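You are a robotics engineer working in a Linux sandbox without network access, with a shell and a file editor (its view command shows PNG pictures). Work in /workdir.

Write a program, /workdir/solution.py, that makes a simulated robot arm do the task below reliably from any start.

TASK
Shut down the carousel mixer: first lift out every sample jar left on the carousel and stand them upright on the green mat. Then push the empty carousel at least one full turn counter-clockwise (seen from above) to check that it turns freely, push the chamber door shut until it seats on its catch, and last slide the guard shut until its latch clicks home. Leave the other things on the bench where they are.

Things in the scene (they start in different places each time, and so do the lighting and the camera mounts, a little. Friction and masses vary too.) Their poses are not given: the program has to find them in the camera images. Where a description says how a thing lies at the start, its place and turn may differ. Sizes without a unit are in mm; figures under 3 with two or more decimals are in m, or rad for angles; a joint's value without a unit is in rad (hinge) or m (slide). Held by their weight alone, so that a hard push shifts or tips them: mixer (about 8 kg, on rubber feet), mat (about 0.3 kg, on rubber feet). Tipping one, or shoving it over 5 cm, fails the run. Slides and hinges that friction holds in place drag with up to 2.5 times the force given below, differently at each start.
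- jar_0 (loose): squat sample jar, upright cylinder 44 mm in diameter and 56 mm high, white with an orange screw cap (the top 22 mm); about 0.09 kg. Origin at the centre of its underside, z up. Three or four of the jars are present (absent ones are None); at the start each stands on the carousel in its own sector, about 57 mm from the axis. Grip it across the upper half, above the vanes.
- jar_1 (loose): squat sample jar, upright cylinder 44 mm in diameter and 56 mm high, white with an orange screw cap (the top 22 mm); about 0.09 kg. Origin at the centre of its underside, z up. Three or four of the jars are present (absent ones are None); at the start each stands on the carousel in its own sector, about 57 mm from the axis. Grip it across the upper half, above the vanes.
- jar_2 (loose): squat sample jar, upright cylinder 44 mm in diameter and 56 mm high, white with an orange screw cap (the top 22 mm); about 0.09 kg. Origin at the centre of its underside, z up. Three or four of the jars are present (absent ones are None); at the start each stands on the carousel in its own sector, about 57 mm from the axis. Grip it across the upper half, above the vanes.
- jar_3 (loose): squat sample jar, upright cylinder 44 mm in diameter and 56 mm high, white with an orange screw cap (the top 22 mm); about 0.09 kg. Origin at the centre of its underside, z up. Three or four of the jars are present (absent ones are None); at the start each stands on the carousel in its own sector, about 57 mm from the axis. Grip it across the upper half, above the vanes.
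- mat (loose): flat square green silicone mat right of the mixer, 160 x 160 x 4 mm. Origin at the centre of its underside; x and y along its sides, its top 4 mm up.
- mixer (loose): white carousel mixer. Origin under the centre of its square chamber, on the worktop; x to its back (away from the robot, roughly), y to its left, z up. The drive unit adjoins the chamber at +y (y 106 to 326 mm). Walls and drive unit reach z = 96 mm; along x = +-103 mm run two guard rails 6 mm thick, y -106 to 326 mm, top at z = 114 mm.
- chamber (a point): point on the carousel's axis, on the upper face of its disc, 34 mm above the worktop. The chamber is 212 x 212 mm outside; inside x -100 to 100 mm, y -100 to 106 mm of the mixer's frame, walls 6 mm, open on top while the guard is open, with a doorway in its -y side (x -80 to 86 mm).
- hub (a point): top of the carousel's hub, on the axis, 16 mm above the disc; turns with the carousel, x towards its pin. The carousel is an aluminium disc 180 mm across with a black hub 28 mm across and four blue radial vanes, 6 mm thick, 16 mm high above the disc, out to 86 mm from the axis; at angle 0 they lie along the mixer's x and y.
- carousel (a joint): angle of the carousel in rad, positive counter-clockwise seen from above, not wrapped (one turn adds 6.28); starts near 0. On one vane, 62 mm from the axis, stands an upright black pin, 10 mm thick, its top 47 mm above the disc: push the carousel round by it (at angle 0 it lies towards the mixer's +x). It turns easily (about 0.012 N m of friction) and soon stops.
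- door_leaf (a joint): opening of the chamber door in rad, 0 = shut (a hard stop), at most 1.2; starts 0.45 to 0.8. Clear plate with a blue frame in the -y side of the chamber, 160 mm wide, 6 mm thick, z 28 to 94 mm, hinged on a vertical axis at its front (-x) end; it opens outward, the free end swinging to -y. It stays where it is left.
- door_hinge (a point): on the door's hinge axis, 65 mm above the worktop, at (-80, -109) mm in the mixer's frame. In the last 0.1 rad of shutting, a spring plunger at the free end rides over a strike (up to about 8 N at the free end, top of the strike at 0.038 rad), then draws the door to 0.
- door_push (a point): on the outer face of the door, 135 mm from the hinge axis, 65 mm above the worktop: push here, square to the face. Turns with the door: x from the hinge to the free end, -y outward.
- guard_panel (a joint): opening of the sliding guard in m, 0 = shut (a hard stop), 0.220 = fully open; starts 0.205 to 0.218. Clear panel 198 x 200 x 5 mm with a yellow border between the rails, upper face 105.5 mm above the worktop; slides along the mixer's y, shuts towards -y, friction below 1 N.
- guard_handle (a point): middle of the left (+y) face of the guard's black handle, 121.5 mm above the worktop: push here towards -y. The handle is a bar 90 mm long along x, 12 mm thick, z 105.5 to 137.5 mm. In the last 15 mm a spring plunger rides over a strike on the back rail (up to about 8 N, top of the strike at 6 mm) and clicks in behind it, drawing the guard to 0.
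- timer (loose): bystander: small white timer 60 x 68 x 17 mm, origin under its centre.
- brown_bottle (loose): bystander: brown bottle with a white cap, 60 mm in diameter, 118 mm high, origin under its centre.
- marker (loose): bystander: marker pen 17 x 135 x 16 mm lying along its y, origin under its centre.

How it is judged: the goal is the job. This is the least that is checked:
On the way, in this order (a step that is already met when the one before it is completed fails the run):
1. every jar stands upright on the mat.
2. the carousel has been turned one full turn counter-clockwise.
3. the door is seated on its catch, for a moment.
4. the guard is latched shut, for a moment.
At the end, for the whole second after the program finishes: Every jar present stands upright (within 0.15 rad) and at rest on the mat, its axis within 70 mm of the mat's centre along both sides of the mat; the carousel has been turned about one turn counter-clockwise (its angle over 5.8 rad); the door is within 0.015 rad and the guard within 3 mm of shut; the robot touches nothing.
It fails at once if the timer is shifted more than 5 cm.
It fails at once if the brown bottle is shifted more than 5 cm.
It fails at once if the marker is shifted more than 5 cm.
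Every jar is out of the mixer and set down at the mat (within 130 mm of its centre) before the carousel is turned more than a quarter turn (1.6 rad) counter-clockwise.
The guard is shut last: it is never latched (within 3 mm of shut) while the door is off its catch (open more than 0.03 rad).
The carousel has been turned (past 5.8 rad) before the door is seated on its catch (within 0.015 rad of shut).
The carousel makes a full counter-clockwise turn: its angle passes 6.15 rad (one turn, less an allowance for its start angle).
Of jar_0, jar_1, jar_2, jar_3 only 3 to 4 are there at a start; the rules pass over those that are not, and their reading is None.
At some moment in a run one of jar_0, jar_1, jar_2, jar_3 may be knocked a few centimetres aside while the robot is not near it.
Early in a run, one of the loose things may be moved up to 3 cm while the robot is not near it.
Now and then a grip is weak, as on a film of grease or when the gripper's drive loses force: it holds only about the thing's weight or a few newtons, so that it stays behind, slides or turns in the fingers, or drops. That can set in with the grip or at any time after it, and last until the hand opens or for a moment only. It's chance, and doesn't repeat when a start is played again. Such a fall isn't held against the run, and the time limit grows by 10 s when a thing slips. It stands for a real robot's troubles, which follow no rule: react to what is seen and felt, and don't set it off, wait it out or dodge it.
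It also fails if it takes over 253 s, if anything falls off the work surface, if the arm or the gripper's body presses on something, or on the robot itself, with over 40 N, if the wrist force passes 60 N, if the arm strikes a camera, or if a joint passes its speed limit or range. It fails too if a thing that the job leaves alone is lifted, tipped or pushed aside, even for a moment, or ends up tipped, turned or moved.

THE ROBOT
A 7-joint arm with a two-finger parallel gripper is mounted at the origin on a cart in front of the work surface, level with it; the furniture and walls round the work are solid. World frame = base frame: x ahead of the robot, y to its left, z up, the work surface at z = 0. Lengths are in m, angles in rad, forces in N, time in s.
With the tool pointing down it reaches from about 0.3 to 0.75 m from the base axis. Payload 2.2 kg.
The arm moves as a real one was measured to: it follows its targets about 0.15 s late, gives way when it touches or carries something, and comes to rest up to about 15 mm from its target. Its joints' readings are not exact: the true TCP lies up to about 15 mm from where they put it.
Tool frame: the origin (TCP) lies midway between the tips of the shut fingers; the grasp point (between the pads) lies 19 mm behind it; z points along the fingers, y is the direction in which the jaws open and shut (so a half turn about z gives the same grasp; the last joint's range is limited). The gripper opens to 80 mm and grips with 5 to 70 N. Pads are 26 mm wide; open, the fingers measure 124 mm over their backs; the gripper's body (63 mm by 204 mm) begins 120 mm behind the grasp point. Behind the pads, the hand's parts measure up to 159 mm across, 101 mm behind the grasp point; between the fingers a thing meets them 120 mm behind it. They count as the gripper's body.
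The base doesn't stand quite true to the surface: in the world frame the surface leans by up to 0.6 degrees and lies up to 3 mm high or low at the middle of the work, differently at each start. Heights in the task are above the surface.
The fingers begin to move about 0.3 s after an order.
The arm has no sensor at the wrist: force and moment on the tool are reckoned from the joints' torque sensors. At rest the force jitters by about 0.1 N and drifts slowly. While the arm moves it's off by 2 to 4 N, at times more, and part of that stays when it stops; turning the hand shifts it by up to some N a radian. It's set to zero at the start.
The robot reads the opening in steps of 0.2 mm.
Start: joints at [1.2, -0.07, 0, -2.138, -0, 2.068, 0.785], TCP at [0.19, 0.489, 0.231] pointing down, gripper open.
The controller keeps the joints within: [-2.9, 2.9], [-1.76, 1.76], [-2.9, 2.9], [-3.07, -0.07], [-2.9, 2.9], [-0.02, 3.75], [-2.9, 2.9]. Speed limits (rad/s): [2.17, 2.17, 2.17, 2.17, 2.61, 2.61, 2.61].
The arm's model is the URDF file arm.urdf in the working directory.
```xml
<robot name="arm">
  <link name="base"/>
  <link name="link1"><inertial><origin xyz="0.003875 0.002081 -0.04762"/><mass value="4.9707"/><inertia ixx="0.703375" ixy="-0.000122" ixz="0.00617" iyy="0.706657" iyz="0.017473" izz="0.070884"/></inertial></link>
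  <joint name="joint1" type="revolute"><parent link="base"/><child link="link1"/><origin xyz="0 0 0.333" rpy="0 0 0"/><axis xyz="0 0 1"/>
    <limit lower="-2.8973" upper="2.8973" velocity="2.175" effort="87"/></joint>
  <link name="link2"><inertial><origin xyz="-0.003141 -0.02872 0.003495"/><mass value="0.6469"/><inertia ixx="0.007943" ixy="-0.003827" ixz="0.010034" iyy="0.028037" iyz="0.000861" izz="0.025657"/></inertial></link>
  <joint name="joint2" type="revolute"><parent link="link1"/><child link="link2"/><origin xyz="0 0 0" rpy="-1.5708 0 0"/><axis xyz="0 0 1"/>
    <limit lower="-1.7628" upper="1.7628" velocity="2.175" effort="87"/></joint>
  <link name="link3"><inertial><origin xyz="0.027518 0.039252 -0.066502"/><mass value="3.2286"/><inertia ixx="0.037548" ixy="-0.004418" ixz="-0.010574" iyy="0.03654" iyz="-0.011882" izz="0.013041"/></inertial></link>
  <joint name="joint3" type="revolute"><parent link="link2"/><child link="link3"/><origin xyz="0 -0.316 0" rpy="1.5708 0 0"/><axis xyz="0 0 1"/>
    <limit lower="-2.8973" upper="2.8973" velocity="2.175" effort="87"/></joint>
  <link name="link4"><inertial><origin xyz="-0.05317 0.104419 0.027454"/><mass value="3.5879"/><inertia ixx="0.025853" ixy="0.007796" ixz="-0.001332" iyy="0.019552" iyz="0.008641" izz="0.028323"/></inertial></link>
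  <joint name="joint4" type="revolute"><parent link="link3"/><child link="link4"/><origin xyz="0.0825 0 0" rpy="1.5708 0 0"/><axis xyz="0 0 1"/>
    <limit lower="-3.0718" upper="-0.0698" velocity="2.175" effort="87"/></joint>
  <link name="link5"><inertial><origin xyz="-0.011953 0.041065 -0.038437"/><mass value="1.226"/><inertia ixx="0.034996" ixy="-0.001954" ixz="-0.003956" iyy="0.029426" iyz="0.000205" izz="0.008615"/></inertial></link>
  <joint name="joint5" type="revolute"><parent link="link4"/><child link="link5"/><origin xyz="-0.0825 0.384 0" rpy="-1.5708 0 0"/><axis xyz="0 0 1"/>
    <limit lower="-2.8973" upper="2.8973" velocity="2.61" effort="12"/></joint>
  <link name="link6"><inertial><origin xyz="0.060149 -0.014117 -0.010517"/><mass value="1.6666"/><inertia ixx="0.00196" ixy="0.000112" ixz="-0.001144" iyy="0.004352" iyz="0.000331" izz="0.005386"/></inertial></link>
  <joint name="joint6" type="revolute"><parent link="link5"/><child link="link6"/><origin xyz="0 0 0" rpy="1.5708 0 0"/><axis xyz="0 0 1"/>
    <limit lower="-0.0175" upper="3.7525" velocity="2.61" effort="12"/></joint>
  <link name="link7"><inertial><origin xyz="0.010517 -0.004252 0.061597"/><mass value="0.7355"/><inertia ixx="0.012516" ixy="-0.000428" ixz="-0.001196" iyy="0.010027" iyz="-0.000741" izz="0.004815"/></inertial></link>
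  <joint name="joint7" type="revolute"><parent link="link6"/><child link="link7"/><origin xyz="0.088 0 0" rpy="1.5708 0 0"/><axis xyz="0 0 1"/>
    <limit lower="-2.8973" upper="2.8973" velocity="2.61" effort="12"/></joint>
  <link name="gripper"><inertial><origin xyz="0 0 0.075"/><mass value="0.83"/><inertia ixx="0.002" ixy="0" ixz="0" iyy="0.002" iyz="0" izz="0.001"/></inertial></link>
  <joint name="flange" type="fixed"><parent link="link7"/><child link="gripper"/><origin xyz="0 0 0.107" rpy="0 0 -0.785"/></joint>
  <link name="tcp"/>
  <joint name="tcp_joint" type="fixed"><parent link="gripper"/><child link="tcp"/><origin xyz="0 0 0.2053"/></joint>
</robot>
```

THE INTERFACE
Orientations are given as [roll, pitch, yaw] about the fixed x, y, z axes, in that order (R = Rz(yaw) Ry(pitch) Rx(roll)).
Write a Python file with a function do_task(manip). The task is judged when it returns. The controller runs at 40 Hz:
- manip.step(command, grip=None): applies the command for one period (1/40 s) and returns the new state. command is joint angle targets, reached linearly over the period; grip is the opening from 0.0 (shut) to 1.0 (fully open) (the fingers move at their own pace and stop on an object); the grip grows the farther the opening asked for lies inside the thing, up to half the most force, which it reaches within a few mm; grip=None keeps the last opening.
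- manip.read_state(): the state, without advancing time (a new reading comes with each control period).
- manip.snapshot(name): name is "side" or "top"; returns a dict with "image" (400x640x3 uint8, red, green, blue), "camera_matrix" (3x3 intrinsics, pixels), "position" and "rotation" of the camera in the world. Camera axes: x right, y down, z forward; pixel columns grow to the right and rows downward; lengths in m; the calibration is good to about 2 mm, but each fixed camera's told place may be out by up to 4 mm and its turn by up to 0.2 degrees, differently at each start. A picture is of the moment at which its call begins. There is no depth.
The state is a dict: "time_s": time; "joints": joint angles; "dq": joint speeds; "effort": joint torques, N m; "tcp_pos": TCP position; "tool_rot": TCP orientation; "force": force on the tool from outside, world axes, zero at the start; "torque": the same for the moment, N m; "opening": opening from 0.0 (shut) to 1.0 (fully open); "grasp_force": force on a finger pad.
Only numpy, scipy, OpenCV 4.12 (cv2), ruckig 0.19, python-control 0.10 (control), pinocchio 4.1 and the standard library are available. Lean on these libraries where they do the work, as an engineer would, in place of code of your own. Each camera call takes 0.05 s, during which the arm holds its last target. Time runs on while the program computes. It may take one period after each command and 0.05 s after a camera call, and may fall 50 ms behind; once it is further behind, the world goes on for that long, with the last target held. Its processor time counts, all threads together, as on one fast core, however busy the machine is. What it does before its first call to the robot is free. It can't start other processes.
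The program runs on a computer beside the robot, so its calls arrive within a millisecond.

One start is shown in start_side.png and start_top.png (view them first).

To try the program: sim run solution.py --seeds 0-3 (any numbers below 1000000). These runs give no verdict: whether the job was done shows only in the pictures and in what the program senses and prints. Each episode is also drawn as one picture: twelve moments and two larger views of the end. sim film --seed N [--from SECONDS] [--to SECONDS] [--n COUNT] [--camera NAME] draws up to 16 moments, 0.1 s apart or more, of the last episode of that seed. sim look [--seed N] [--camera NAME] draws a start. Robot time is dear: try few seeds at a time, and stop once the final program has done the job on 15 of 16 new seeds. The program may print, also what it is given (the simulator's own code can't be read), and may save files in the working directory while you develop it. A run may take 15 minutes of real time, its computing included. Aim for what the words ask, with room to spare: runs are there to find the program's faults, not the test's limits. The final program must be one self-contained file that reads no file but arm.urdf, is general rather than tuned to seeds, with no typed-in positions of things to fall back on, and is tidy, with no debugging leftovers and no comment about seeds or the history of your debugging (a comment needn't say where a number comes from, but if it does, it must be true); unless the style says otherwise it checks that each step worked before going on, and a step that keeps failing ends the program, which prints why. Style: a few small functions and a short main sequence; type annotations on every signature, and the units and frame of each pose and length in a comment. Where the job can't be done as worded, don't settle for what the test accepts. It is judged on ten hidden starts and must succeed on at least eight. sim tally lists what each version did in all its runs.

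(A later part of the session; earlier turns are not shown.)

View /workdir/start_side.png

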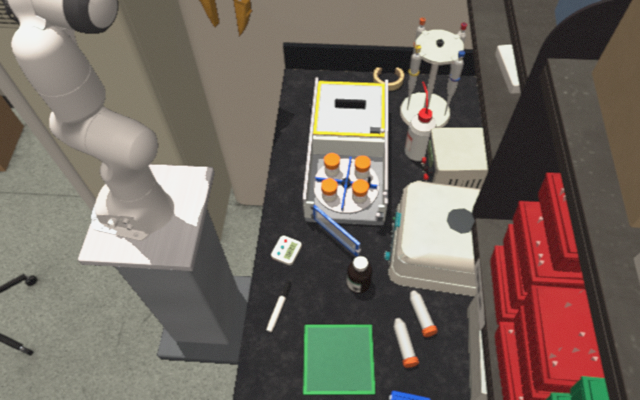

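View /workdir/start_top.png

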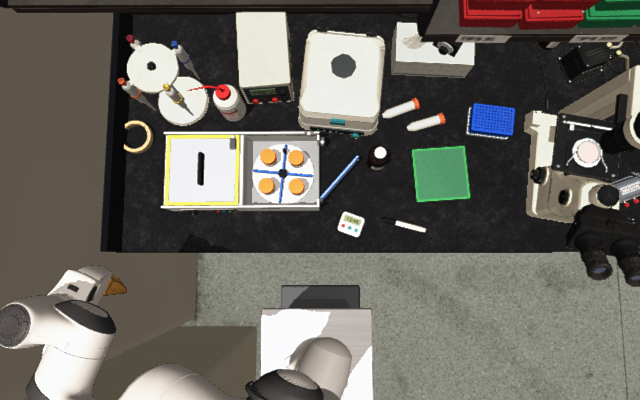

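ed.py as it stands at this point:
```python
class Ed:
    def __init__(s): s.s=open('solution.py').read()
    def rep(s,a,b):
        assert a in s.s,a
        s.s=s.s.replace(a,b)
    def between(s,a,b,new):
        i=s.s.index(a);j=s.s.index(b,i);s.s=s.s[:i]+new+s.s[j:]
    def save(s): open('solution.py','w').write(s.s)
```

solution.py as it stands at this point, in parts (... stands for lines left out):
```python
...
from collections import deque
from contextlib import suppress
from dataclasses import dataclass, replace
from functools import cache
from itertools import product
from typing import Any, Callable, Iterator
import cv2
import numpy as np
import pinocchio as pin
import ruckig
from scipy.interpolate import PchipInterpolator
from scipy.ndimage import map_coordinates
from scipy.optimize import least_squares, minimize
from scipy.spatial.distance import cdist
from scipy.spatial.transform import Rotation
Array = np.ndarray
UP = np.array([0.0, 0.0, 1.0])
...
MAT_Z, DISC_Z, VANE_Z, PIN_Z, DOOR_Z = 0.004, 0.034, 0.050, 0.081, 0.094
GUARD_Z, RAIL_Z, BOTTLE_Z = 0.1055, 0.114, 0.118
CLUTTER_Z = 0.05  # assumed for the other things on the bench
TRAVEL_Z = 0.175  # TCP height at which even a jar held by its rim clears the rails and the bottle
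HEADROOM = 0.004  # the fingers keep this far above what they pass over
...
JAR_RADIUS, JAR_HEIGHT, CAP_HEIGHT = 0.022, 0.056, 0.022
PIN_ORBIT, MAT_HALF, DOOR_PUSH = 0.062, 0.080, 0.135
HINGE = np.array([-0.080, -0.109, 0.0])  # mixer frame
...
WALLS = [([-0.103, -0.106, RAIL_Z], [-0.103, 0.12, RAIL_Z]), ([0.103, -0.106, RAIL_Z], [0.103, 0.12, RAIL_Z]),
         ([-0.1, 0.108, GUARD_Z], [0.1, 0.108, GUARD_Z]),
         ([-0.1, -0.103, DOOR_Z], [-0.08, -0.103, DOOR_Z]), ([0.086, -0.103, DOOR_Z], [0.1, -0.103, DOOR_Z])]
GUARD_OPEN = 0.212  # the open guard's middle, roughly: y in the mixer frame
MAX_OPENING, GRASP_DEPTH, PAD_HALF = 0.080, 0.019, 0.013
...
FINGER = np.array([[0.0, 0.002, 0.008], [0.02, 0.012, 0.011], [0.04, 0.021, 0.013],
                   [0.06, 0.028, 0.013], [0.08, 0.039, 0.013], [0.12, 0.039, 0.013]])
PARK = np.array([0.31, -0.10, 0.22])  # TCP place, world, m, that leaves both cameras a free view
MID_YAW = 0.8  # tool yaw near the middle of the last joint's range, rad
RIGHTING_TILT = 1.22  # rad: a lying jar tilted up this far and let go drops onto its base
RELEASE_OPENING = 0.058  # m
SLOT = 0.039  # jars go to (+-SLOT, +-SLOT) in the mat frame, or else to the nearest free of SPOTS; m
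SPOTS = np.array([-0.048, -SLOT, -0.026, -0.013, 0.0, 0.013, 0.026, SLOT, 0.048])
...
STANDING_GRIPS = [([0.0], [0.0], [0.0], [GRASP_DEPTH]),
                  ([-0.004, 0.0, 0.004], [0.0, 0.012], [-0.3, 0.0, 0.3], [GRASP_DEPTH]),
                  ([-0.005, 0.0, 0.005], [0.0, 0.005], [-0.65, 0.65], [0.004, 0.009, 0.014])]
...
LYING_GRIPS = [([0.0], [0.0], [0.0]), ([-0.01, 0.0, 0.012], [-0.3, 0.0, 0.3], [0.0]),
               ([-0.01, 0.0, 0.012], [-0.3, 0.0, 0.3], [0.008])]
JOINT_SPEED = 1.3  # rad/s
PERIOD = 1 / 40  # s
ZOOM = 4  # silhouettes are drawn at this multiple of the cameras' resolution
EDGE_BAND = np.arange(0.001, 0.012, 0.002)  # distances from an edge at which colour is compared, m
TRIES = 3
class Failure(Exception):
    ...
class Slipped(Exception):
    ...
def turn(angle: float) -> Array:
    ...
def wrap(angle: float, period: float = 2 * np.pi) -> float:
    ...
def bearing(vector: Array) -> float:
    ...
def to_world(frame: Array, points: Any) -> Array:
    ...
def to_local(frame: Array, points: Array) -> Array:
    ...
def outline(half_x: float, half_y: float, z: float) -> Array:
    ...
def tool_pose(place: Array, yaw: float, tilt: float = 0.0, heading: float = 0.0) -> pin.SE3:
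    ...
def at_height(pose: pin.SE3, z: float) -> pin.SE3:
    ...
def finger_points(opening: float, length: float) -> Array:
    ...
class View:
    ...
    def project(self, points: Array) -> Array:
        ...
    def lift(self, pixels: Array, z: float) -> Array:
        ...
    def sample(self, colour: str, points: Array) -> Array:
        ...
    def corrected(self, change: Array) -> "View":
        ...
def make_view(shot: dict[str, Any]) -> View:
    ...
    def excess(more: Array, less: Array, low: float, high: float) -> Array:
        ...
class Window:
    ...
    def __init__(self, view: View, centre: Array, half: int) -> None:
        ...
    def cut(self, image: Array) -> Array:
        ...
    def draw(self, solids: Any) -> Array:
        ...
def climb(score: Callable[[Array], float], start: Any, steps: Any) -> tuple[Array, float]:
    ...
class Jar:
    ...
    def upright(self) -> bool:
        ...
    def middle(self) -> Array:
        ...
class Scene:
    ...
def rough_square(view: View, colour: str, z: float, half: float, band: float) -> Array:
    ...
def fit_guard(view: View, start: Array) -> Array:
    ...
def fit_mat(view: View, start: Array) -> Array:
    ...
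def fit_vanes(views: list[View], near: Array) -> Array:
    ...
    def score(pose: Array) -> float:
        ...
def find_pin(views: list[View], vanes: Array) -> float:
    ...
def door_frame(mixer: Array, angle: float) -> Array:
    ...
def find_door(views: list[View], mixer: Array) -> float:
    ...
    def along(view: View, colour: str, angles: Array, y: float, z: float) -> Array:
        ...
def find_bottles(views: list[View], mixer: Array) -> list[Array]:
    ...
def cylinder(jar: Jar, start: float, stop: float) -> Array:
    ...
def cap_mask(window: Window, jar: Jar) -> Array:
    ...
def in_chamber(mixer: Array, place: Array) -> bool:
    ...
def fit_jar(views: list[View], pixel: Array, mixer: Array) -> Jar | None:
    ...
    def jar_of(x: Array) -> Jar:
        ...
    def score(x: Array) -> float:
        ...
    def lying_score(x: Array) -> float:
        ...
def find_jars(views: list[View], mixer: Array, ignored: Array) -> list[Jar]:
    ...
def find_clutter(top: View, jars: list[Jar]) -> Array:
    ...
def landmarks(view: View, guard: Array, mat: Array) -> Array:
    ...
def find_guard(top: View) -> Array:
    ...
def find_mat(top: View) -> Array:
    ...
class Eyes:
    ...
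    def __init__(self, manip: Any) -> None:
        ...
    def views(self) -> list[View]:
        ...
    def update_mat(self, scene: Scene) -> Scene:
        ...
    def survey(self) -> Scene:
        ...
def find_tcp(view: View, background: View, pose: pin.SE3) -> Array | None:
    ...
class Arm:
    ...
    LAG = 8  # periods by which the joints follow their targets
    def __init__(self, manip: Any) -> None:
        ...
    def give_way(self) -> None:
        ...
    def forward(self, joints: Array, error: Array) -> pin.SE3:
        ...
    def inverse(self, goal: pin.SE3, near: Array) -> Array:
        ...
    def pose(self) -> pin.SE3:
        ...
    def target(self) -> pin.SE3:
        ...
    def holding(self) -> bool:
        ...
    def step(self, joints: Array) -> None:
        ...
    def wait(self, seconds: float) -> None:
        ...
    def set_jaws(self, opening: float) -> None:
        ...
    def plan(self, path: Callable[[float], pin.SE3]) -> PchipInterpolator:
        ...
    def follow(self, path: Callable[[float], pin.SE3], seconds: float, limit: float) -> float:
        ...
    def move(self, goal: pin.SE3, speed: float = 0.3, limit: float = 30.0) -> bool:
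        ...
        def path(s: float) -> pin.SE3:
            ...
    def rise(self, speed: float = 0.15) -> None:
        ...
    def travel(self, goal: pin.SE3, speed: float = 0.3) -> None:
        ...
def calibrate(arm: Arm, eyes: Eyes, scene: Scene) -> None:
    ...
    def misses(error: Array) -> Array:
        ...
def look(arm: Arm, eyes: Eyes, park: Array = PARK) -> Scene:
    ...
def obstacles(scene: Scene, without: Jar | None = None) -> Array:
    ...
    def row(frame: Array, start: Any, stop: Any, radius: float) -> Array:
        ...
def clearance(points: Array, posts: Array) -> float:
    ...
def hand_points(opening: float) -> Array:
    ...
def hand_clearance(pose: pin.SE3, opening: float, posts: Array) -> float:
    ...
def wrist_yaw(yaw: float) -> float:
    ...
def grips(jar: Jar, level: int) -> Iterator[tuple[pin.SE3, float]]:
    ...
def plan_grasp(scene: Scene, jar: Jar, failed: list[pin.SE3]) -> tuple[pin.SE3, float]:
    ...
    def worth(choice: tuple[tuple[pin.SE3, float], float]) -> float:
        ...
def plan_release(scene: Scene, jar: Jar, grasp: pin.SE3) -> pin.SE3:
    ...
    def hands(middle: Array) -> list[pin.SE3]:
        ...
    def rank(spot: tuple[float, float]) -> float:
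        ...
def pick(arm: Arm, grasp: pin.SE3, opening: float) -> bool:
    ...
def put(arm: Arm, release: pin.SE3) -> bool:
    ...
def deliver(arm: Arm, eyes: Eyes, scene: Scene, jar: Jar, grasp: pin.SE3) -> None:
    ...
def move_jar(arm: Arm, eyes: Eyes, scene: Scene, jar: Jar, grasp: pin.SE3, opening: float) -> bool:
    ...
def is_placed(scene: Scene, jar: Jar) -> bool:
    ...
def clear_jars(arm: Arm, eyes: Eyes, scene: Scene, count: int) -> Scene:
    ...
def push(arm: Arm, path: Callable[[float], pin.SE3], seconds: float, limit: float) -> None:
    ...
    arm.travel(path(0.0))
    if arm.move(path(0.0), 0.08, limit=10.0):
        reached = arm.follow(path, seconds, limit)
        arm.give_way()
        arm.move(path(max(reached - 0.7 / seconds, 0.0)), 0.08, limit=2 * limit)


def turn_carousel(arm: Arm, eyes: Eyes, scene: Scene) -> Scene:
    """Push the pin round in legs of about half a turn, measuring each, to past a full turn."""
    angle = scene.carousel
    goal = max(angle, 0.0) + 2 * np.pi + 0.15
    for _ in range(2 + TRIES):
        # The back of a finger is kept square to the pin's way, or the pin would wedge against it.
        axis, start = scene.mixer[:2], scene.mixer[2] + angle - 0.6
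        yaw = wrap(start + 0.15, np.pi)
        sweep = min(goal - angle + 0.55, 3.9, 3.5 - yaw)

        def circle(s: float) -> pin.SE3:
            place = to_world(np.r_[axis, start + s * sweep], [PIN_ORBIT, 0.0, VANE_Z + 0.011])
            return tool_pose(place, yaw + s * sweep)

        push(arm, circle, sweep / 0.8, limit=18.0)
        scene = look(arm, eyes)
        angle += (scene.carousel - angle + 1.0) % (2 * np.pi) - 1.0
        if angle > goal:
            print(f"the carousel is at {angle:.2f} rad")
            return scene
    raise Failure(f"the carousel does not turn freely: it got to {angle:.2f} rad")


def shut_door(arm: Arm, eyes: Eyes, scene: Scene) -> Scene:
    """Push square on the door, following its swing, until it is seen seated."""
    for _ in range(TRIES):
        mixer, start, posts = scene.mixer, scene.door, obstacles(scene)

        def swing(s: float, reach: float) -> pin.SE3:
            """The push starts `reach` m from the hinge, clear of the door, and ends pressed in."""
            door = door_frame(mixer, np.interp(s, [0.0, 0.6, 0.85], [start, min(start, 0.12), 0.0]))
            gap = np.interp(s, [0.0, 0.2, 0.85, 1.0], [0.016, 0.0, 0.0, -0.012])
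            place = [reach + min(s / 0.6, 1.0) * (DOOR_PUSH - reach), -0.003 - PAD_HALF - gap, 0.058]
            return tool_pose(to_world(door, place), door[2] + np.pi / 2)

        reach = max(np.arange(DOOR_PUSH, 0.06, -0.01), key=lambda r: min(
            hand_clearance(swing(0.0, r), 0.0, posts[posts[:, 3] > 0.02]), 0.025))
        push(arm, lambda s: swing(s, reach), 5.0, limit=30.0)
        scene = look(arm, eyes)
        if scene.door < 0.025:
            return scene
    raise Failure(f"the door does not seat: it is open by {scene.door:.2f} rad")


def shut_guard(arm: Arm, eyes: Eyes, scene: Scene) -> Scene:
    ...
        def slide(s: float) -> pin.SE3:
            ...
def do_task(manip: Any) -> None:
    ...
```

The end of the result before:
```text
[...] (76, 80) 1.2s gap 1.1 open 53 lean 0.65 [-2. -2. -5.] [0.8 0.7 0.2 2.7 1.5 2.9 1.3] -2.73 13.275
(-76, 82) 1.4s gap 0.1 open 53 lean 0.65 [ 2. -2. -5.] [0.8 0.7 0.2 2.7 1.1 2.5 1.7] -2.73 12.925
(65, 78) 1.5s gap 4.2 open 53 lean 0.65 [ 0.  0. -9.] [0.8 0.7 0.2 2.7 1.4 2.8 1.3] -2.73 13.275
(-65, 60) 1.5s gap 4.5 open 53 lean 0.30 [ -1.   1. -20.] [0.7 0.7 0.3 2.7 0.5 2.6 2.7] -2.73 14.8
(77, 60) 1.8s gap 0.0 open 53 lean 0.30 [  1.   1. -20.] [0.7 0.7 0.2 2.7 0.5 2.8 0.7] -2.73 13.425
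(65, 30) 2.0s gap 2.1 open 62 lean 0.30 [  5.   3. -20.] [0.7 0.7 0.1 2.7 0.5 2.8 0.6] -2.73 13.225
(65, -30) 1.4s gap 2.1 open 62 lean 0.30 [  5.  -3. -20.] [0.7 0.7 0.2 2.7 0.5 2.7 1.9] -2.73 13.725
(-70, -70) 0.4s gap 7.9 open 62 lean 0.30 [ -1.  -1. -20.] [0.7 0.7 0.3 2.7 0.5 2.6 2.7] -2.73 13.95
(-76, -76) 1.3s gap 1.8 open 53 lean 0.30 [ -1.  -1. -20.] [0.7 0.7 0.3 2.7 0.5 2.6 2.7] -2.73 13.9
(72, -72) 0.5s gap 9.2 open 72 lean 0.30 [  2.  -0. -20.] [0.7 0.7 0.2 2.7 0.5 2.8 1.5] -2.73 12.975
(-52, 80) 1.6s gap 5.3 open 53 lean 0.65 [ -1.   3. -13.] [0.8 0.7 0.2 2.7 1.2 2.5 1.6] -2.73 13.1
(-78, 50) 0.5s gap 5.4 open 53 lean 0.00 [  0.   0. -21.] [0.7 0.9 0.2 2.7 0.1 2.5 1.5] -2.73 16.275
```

```bash
cd /workdir; python mkdev.py; sim run dev.py --seeds 305,111,100 | grep -v fetching
```

```text
seed 305: ran (134.82 s, 2.1 s of it while the program computed)
  peaks (forces smoothed over 0.04 s; joint_speed as a share of its limit): {'wrist_N': 32.07, 'joint_speed': 0.53}
  printed:
    t=0.5 mix[0.513, 0.123, -0.013] g=216.8 d=0.682 c=-0.08 C[38,38,79] C[42,-43,79] C[-40,-42,79]
     cal [[-1.8, 2.5, -5.6], [-1.9, 7.2, -5.8], [2.2, 12.1, -5.8]] res [[0.3, -0.3], [-0.4, -0.5], [-0.7, -0.3], [-0.2, 0.1], None, [-0.0, 0.4]]
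    t=10.7 mix[0.513, 0.123, -0.012] g=216.8 d=0.684 c=-0.08 C[38,38,79] C[42,-43,79] C[-40,-42,79]
       stop t=26.2 lim 7 short [0.2, -0.2, 4.0]
    t=31.5 mix[0.513, 0.123, -0.013] g=216.7 d=0.684 c=-0.08 C[76,79,79] M[38,-35,47] C[-40,-42,79]
       stop t=47.3 lim 7 short [1.2, -0.6, 8.7]
    t=51.7 mix[0.513, 0.123, -0.013] g=216.8 d=0.682 c=-0.09 M[-43,34,47] M[38,-35,47] C[-39,-42,79]
       stop t=66.9 lim 7 short [0.2, -0.1, 4.2]
    t=71.6 mix[0.513, 0.123, -0.012] g=216.8 d=0.684 c=-0.09 M[-43,34,47] M[38,-35,47] M[37,43,47]
    t=88.5 mix[0.513, 0.123, -0.012] g=216.7 d=0.684 c=-2.84 M[-43,34,47] M[38,-35,47] M[37,43,47]
    t=104.0 mix[0.513, 0.123, -0.012] g=216.8 d=0.684 c=0.37 M[-43,34,47] M[38,-35,47] M[37,43,47]
    the carousel is at 6.65 rad
       stop t=113.7 lim 30 short [0.3, -9.3, 0.1]
    t=118.3 mix[0.513, 0.124, -0.011] g=216.7 d=0.016 c=0.37 M[-43,34,47] M[38,-35,47] M[37,43,47]
    t=133.2 mix[0.513, 0.124, -0.011] g=-1.4 d=0.022 c=1.57 M[-43,34,47] M[38,-35,47] M[37,43,47]
    done: 3 jars within 43 mm of the mat's centre, door at 0.022 rad, guard at -1.4 mm
    data/r_5536494885.pkl
seed 111: ran (143.1 s, 1.68 s of it while the program computed)
  peaks (forces smoothed over 0.04 s; joint_speed as a share of its limit): {'wrist_N': 34.38, 'joint_speed': 0.53}
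  printed:
    t=0.8 mix[0.516, 0.13, -0.059] g=205.0 d=0.638 c=0.02 C[-39,40,79] C[-42,-39,79] C[43,44,79]
     cal [[-1.7, -3.8, -9.2], [-2.0, -0.8, -9.2], [0.1, 2.4, -9.4]] res [[-0.1, -0.5], [-0.5, 0.1], [-0.1, 0.1], [0.2, -0.2], [0.2, 0.3], [0.3, 0.1]]
    t=10.7 mix[0.516, 0.13, -0.059] g=204.8 d=0.684 c=0.02 C[-38,40,79] C[43,44,79] C[-42,-40,79]
       stop t=15.3 lim 10 short [0.1, 0.1, 27.8]
    a jar was missed or slipped; looking again
    t=19.5 mix[0.516, 0.13, -0.059] g=204.5 d=0.658 c=-0.02 C[-37,41,79] C[-43,-38,79] C[36,30,79]
       stop t=35.3 lim 7 short [0.0, 0.3, 14.5]
       stop t=36.2 lim 7 short [-0.1, 0.8, 13.9]
       GRIP t=26.0..36.6 F 8..35 open 39.9..42.1
    t=41.0 mix[0.516, 0.13, -0.059] g=204.6 d=0.668 c=-0.02 M[38,-31,47] C[-37,41,79] C[-43,-39,79]
       stop t=56.1 lim 7 short [0.1, 0.2, 9.5]
    t=60.7 mix[0.516, 0.13, -0.059] g=204.5 d=0.684 c=-0.02 M[38,-31,47] M[36,38,47] C[-43,-38,79]
       stop t=75.6 lim 7 short [0.4, 0.4, 9.2]
    t=80.2 mix[0.516, 0.13, -0.059] g=204.6 d=0.658 c=-0.02 M[37,-31,47] M[-39,-34,47] M[36,39,47]
    t=97.0 mix[0.516, 0.13, -0.058] g=204.5 d=0.658 c=-2.80 M[38,-31,47] M[-39,-34,47] M[36,39,47]
    t=112.5 mix[0.516, 0.13, -0.058] g=204.6 d=0.686 c=0.34 M[38,-31,47] M[-39,-34,47] M[36,39,47]
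    the carousel is at 6.63 rad
       stop t=122.2 lim 30 short [-0.4, -9.8, 0.1]
    t=126.8 mix[0.516, 0.13, -0.058] g=204.5 d=0.004 c=0.34 M[37,-31,47] M[-39,-34,47] M[36,39,47]
    t=141.7 mix[0.516, 0.13, -0.058] g=-0.0 d=0.004 c=1.57 M[37,-31,47] M[-39,-34,47] M[36,39,47]
    done: 3 jars within 39 mm of the mat's centre, door at 0.004 rad, guard at -0.0 mm
    data/r_5548045971.pkl
seed 100: ran (134.13 s, 2.01 s of it while the program computed)
  peaks (forces smoothed over 0.04 s; joint_speed as a share of its limit): {'wrist_N': 32.44, 'joint_speed': 0.55}
  printed:
    t=0.6 mix[0.524, 0.087, -0.113] g=214.3 d=0.662 c=0.10 C[-40,-36,79] C[39,-38,79] C[39,42,79]
     cal [[-4.0, -5.7, -6.4], [-3.0, -2.2, -6.0], [0.2, 1.3, -6.6]] res [[0.2, -0.3], [-0.4, -0.3], [-0.4, -0.1], [0.2, 0.1], None, [-0.2, 0.2]]
    t=10.9 mix[0.524, 0.087, -0.113] g=214.1 d=0.664 c=0.10 C[71,-20,79] C[-40,-36,79] C[39,42,79]
       stop t=26.8 lim 7 short [1.5, 0.2, 8.3]
    t=31.4 mix[0.524, 0.087, -0.113] g=214.3 d=0.662 c=0.10 M[-38,40,47] C[-40,-36,79] C[39,42,79]
       stop t=47.0 lim 7 short [0.2, 0.1, 8.2]
    t=52.3 mix[0.524, 0.087, -0.113] g=214.4 d=0.660 c=0.10 M[-39,40,47] M[38,-38,47] C[-40,-36,79]
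       stop t=67.1 lim 7 short [0.1, 0.3, 7.8]
    t=71.8 mix[0.524, 0.087, -0.113] g=214.5 d=0.662 c=0.10 M[-39,40,47] M[38,-38,47] M[39,44,47]
    t=88.6 mix[0.524, 0.086, -0.113] g=214.7 d=0.660 c=-2.65 M[38,-38,47] M[-39,40,47] M[39,44,47]
    t=103.8 mix[0.524, 0.086, -0.113] g=214.7 d=0.660 c=0.45 M[-39,40,47] M[37,-38,47] M[39,44,47]
    the carousel is at 6.73 rad
       stop t=113.7 lim 30 short [-0.8, -9.1, 0.1]
    t=118.2 mix[0.524, 0.087, -0.112] g=214.9 d=-0.002 c=0.45 M[-39,40,47] M[37,-38,47] M[39,44,47]
       stop t=128.4 lim 28 short [1.1, 8.3, -0.1]
    t=132.7 mix[0.524, 0.087, -0.112] g=0.4 d=-0.004 c=1.57 M[-39,40,47] M[38,-38,47] M[39,44,47]
    done: 3 jars within 44 mm of the mat's centre, door at -0.004 rad, guard at 0.4 mm
    data/r_5568354988.pkl
seed 100 drawn, picture: /workdir/pics/film_95_100.png
seed 111 drawn, picture: /workdir/pics/film_95_111.png
seed 305 drawn, picture: /workdir/pics/film_95_305.png
3 run
```

```bash
cd /workdir; python - <<'E'
from ed import Ed
e=Ed()
e.between('def push(','def turn_carousel','''def push(arm: Arm, path: Callable[[float], pin.SE3], seconds: float, limit: float) -> Array:
    """Lower the shut fingers to the start of a path, follow it up to a force of `limit` N, and back off.

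    Returns the world place that the TCP got to, m.
    """
    arm.set_jaws(0.0)
    arm.travel(path(0.0))
    if not arm.move(path(0.0), 0.08, limit=10.0):
        return arm.pose.translation
    reached = arm.follow(path, seconds, limit)
    end = arm.pose.translation.copy()
    arm.give_way()
    arm.move(path(max(reached - 0.7 / seconds, 0.0)), 0.08, limit=2 * limit)
    return end


''')
e.rep("        return arm.pose.translation\n","        return arm.pose.translation.copy()\n")
e.rep("until it is seen seated.","until it is felt and seen to be seated.")
e.rep('''        push(arm, lambda s: swing(s, reach), 5.0, limit=30.0)
        scene = look(arm, eyes)
        if scene.door < 0.025:
''','''        end = push(arm, lambda s: swing(s, reach), 5.0, limit=30.0)
        felt_home = to_local(door_frame(mixer, 0.0), end)[1] > -0.003 - PAD_HALF
        scene = look(arm, eyes)
        if scene.door < (0.05 if felt_home else 0.02):  # shadows can put the cameras a few hundredths out
''')
e.rep("until it is felt and seen to be seated.","until it is seen seated.")
e.save()
E
cp solution.py old/v3.py; for r in 400-403 404-407 408-411 412-415; do sim run solution.py --seeds $r | grep -v -e 'standing jar in' -e printed -e drawn; done
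```

```text
seed 400: ran (153.77 s, 2.45 s of it while the program computed)
  peaks (forces smoothed over 0.04 s; joint_speed as a share of its limit): {'wrist_N': 34.62, 'joint_speed': 0.52}
    the carousel is at 6.67 rad
    done: 4 jars within 45 mm of the mat's centre, door at 0.032 rad, guard at -1.2 mm
seed 401: ran (133.93 s, 1.71 s of it while the program computed)
  peaks (forces smoothed over 0.04 s; joint_speed as a share of its limit): {'wrist_N': 33.51, 'joint_speed': 0.53}
    the carousel is at 6.78 rad
    done: 3 jars within 44 mm of the mat's centre, door at 0.004 rad, guard at -1.3 mm
seed 402: ran (157.87 s, 1.9 s of it while the program computed)
  peaks (forces smoothed over 0.04 s; joint_speed as a share of its limit): {'wrist_N': 33.71, 'joint_speed': 0.53}
    the carousel is at 6.72 rad
    done: 4 jars within 43 mm of the mat's centre, door at 0.002 rad, guard at 0.0 mm
seed 403: ran (132.67 s, 1.55 s of it while the program computed)
  peaks (forces smoothed over 0.04 s; joint_speed as a share of its limit): {'wrist_N': 29.02, 'joint_speed': 0.54}
    the carousel is at 6.68 rad
    done: 3 jars within 42 mm of the mat's centre, door at 0.006 rad, guard at -0.1 mm
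4 run
seed 404: ran (134.62 s, 1.5 s of it while the program computed)
  peaks (forces smoothed over 0.04 s; joint_speed as a share of its limit): {'wrist_N': 30.51, 'joint_speed': 0.54}
    the carousel is at 6.65 rad
    done: 3 jars within 44 mm of the mat's centre, door at 0.008 rad, guard at -0.7 mm
seed 405: ran (155.78 s, 1.56 s of it while the program computed)
  peaks (forces smoothed over 0.04 s; joint_speed as a share of its limit): {'wrist_N': 32.66, 'joint_speed': 0.55}
    fetching the standing jar outside the chamber
    the grip is weak; gripping again
    the carousel is at 6.65 rad
    done: 3 jars within 39 mm of the mat's centre, door at 0.002 rad, guard at 0.5 mm
seed 406: ran (133.26 s, 1.36 s of it while the program computed)
  peaks (forces smoothed over 0.04 s; joint_speed as a share of its limit): {'wrist_N': 34.81, 'joint_speed': 0.54}
    the carousel is at 6.72 rad
    done: 3 jars within 46 mm of the mat's centre, door at 0.010 rad, guard at -0.2 mm
seed 407: ran (134.87 s, 1.69 s of it while the program computed)
  peaks (forces smoothed over 0.04 s; joint_speed as a share of its limit): {'wrist_N': 34.24, 'joint_speed': 0.53}
    the carousel is at 6.67 rad
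    done: 3 jars within 52 mm of the mat's centre, door at 0.008 rad, guard at 0.2 mm
4 run
seed 408: ran (155.52 s, 2.08 s of it while the program computed)
  peaks (forces smoothed over 0.04 s; joint_speed as a share of its limit): {'wrist_N': 31.73, 'joint_speed': 0.55}
    the grip is weak; gripping again
    the grip is weak; gripping again
    the carousel is at 6.63 rad
    done: 4 jars within 42 mm of the mat's centre, door at 0.002 rad, guard at -0.1 mm
seed 409: ran (151.25 s, 1.7 s of it while the program computed)
  peaks (forces smoothed over 0.04 s; joint_speed as a share of its limit): {'wrist_N': 33.16, 'joint_speed': 0.55}
    the carousel is at 6.62 rad
    done: 4 jars within 44 mm of the mat's centre, door at 0.002 rad, guard at 0.2 mm
seed 410: ran (153.75 s, 1.9 s of it while the program computed)
  peaks (forces smoothed over 0.04 s; joint_speed as a share of its limit): {'wrist_N': 33.83, 'joint_speed': 0.52}
    fetching the standing jar outside the chamber
    the carousel is at 6.69 rad
    done: 3 jars within 43 mm of the mat's centre, door at 0.016 rad, guard at -0.4 mm
seed 411: ran (133.82 s, 1.82 s of it while the program computed)
  peaks (forces smoothed over 0.04 s; joint_speed as a share of its limit): {'wrist_N': 30.7, 'joint_speed': 0.52}
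    the carousel is at 6.74 rad
    done: 3 jars within 47 mm of the mat's centre, door at 0.012 rad, guard at -0.6 mm
4 run
seed 412: ran (155.5 s, 2.8 s of it while the program computed)
  peaks (forces smoothed over 0.04 s; joint_speed as a share of its limit): {'wrist_N': 32.51, 'joint_speed': 0.54}
    the grip is weak; gripping again
    the carousel is at 6.71 rad
    done: 4 jars within 43 mm of the mat's centre, door at 0.012 rad, guard at -0.5 mm
seed 413: ran (153.1 s, 1.93 s of it while the program computed)
  peaks (forces smoothed over 0.04 s; joint_speed as a share of its limit): {'wrist_N': 30.18, 'joint_speed': 0.55}
    the carousel is at 6.75 rad
    done: 4 jars within 45 mm of the mat's centre, door at 0.010 rad, guard at -0.2 mm
seed 414: ran (154.51 s, 2.28 s of it while the program computed)
  peaks (forces smoothed over 0.04 s; joint_speed as a share of its limit): {'wrist_N': 33.79, 'joint_speed': 0.55}
    fetching the standing jar outside the chamber
    the carousel is at 6.67 rad
    done: 3 jars within 49 mm of the mat's centre, door at 0.016 rad, guard at -0.3 mm
seed 415: ran (134.47 s, 2.2 s of it while the program computed)
  peaks (forces smoothed over 0.04 s; joint_speed as a share of its limit): {'wrist_N': 31.43, 'joint_speed': 0.55}
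    the carousel is at 6.76 rad
    done: 3 jars within 43 mm of the mat's centre, door at 0.004 rad, guard at -0.4 mm
4 run
```

```bash
cd /workdir; python - <<'E'
import cv2,glob,numpy as np
F={s:cv2.imread(glob.glob(f'pics/film_*_{s}.png')[-1]) for s in range(400,416)}
def lab(im,s): im=im.copy();cv2.putText(im,str(s),(4,16),0,.55,(0,255,255),2);return im
T=[lab(np.hstack([cv2.resize(F[s][0:225,90:240],None,fx=1.5,fy=1.5),cv2.resize(F[s][450:675,990:1140],None,fx=1.5,fy=1.5)]),s) for s in F]
cv2.imwrite('a.png',np.vstack([np.hstack(T[i:i+4]) for i in range(0,16,4)]))
Z=[]
for s in(400,410,414,402,403,409):
    im=F[s][675:,:600];h=cv2.cvtColor(im,cv2.COLOR_BGR2HSV);m=(h[...,0]>22)&(h[...,0]<35)&(h[...,1]>130)&(h[...,2]>130);m[:150]=0;m[:,:170]=0;m[:,340:]=0;m[300:]=0
    y,x=np.nonzero(m);cx,cy=int(np.percentile(x,97)),int((y.min()+y.max())/2)
    Z.append(lab(cv2.resize(im[cy-50:cy+50,cx-18:cx+22],None,fx=8,fy=8,interpolation=cv2.INTER_CUBIC),s))
cv2.imwrite('b.png',np.hstack(Z))
E
sim tally | tail -15; cmp solution.py old/v3.py; grep -n -i -e seed -e debug solution.py; awk 'length>116' solution.py
```

View /workdir/a.png

View /workdir/b.png

```text
versions 1-3: 14 runs
version 4, dev.py: 1 runs, on seeds 0; peak wrist force 22 N, highest fall 0 mm, largest shift of a thing to be left alone 0 mm
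version 5, dev_g.py: 1 runs, on seeds 1; peak wrist force 2 N, highest fall 0 mm, largest shift of a thing to be left alone 0 mm
version 6, dev.py: 4 runs, on seeds 1-4; peak wrist force 24 N, highest fall 0 mm, largest shift of a thing to be left alone 0 mm
version 7, dev_d.py: 4 runs, on seeds 5-8; peak wrist force 43 N, highest fall 131 mm, largest shift of a thing to be left alone 25 mm
version 8, dev_d.py: 4 runs, on seeds 5-8; peak wrist force 41 N, highest fall 90 mm, largest shift of a thing to be left alone 3 mm
version 9, dev_d.py: 4 runs, on seeds 8-11; peak wrist force 33 N, highest fall 114 mm, largest shift of a thing to be left alone 3 mm
version 10, dev_d.py: 3 runs, on seeds 8-10; peak wrist force 12 N, highest fall 1 mm, largest shift of a thing to be left alone 0 mm
version 11, solution.py: 12 runs, on seeds 100-111; peak wrist force 34 N, highest fall 0 mm, largest shift of a thing to be left alone 0 mm
version 12, grab.py: 37 runs, on seeds 111,200-235; peak wrist force 0 N, highest fall 0 mm, largest shift of a thing to be left alone 0 mm
version 13, solution.py: 8 runs, on seeds 300-307; peak wrist force 36 N, highest fall 0 mm, largest shift of a thing to be left alone 0 mm
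version 14, dev.py: 3 runs, on seeds 100,111,305; peak wrist force 34 N, highest fall 1 mm, largest shift of a thing to be left alone 0 mm
version 15, solution.py as it stands: 16 runs, on seeds 400-415; peak wrist force 35 N, highest fall 1 mm, largest shift of a thing to be left alone 0 mm
```

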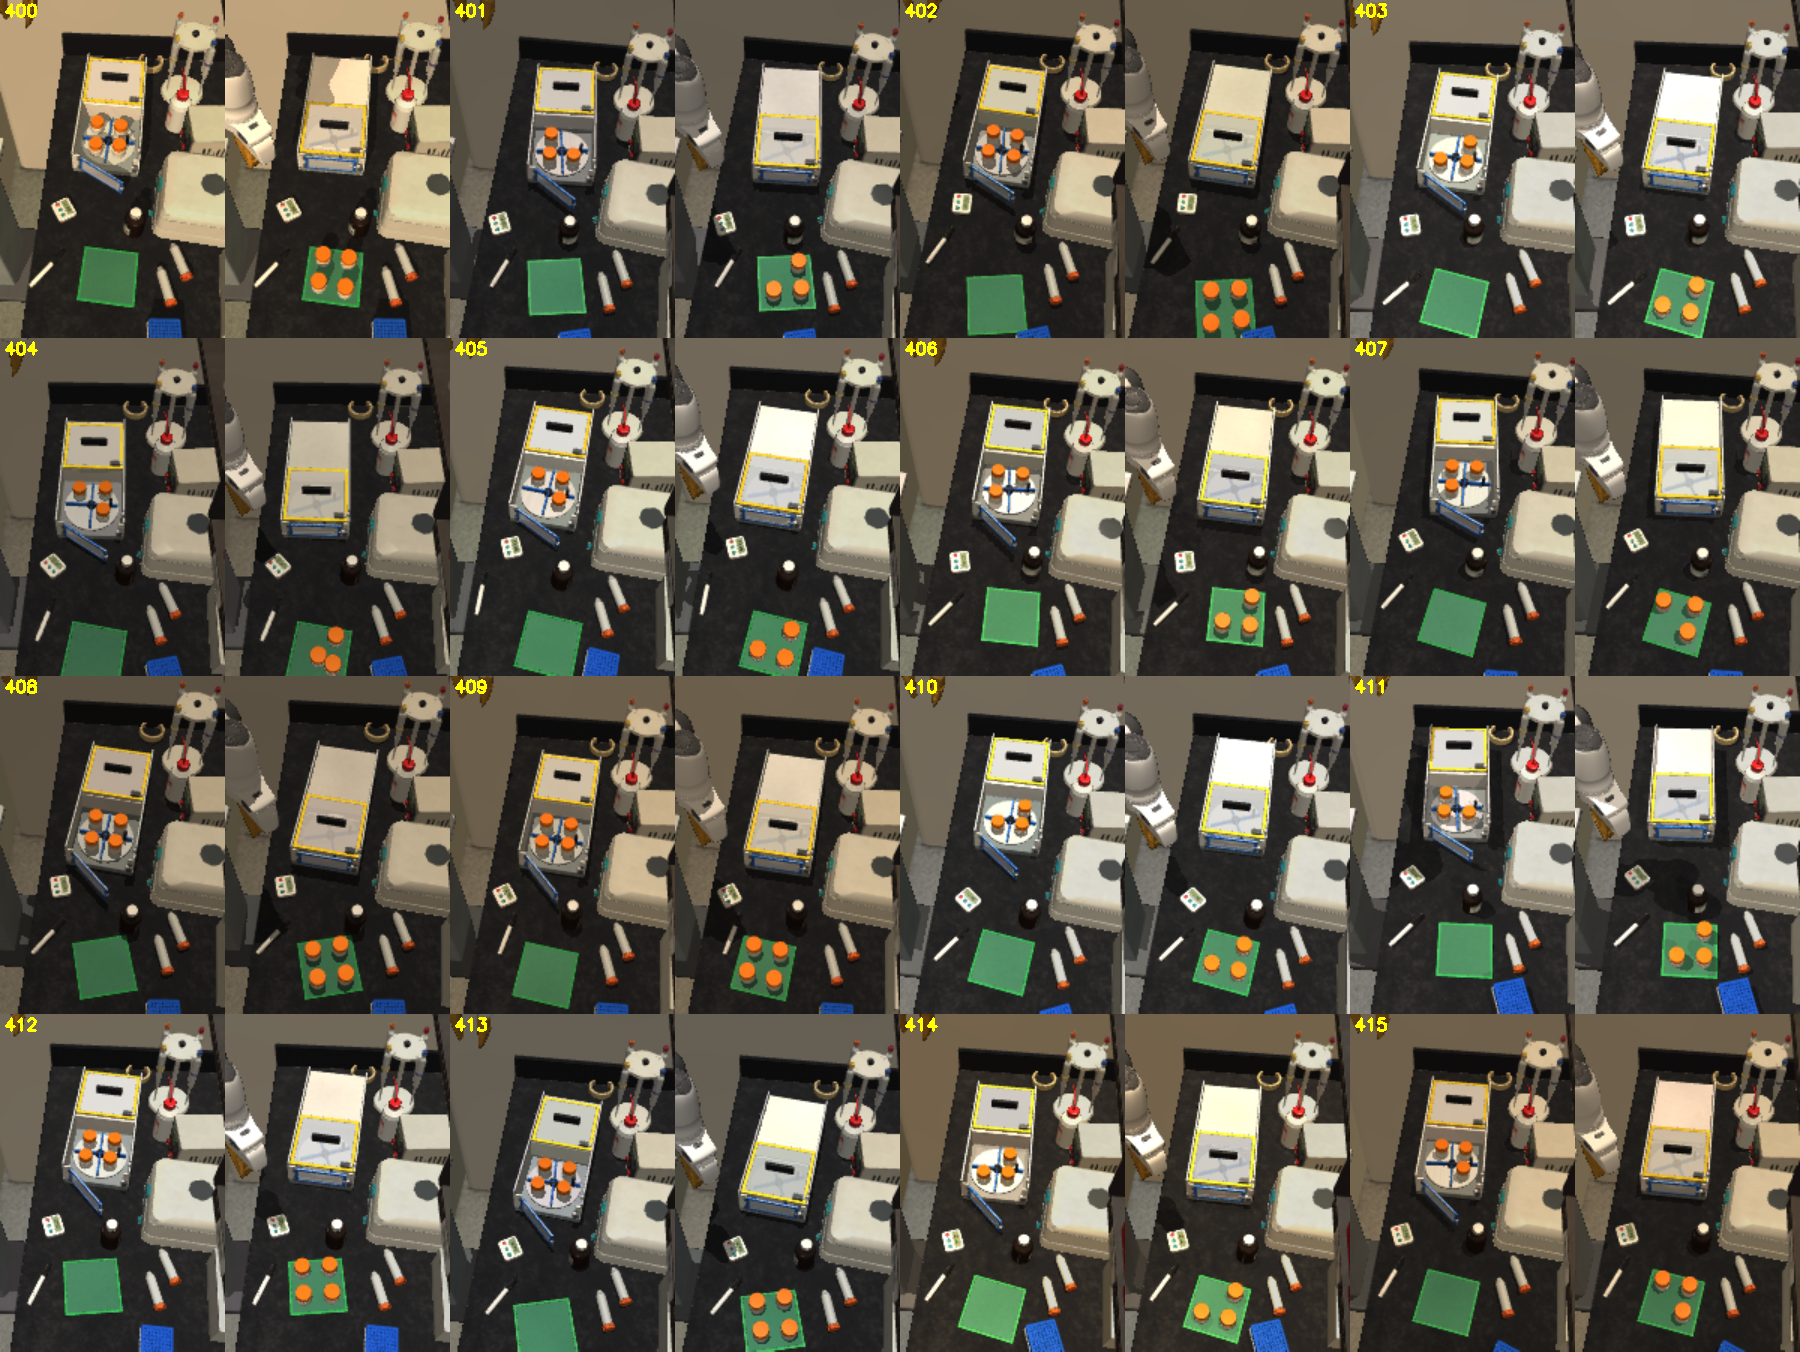

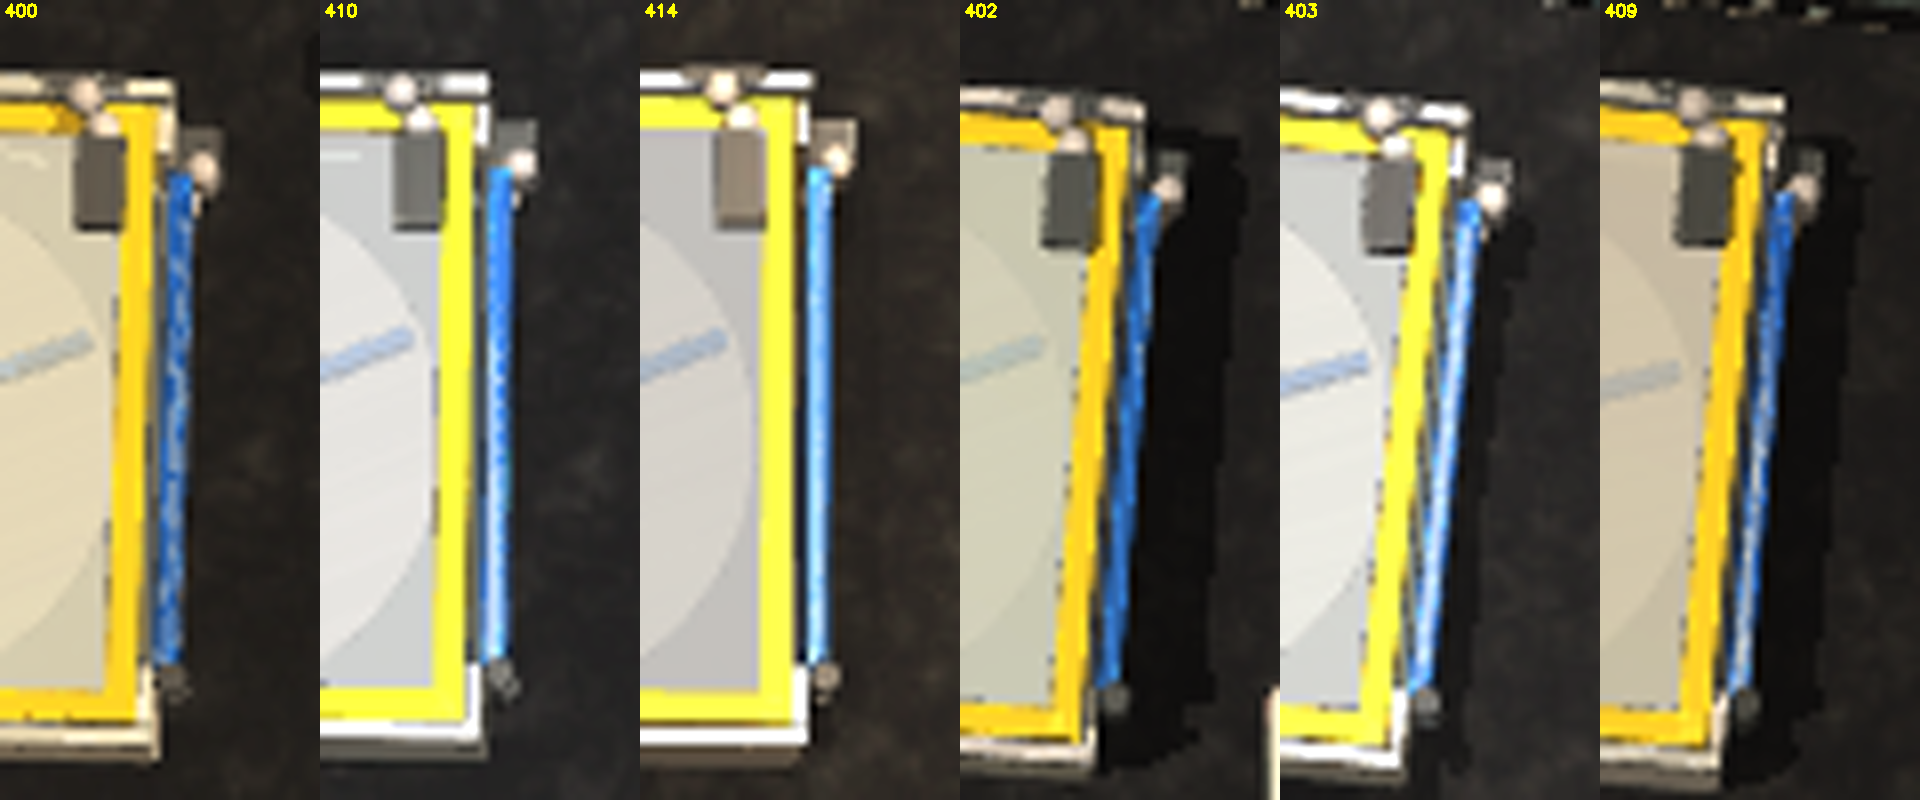

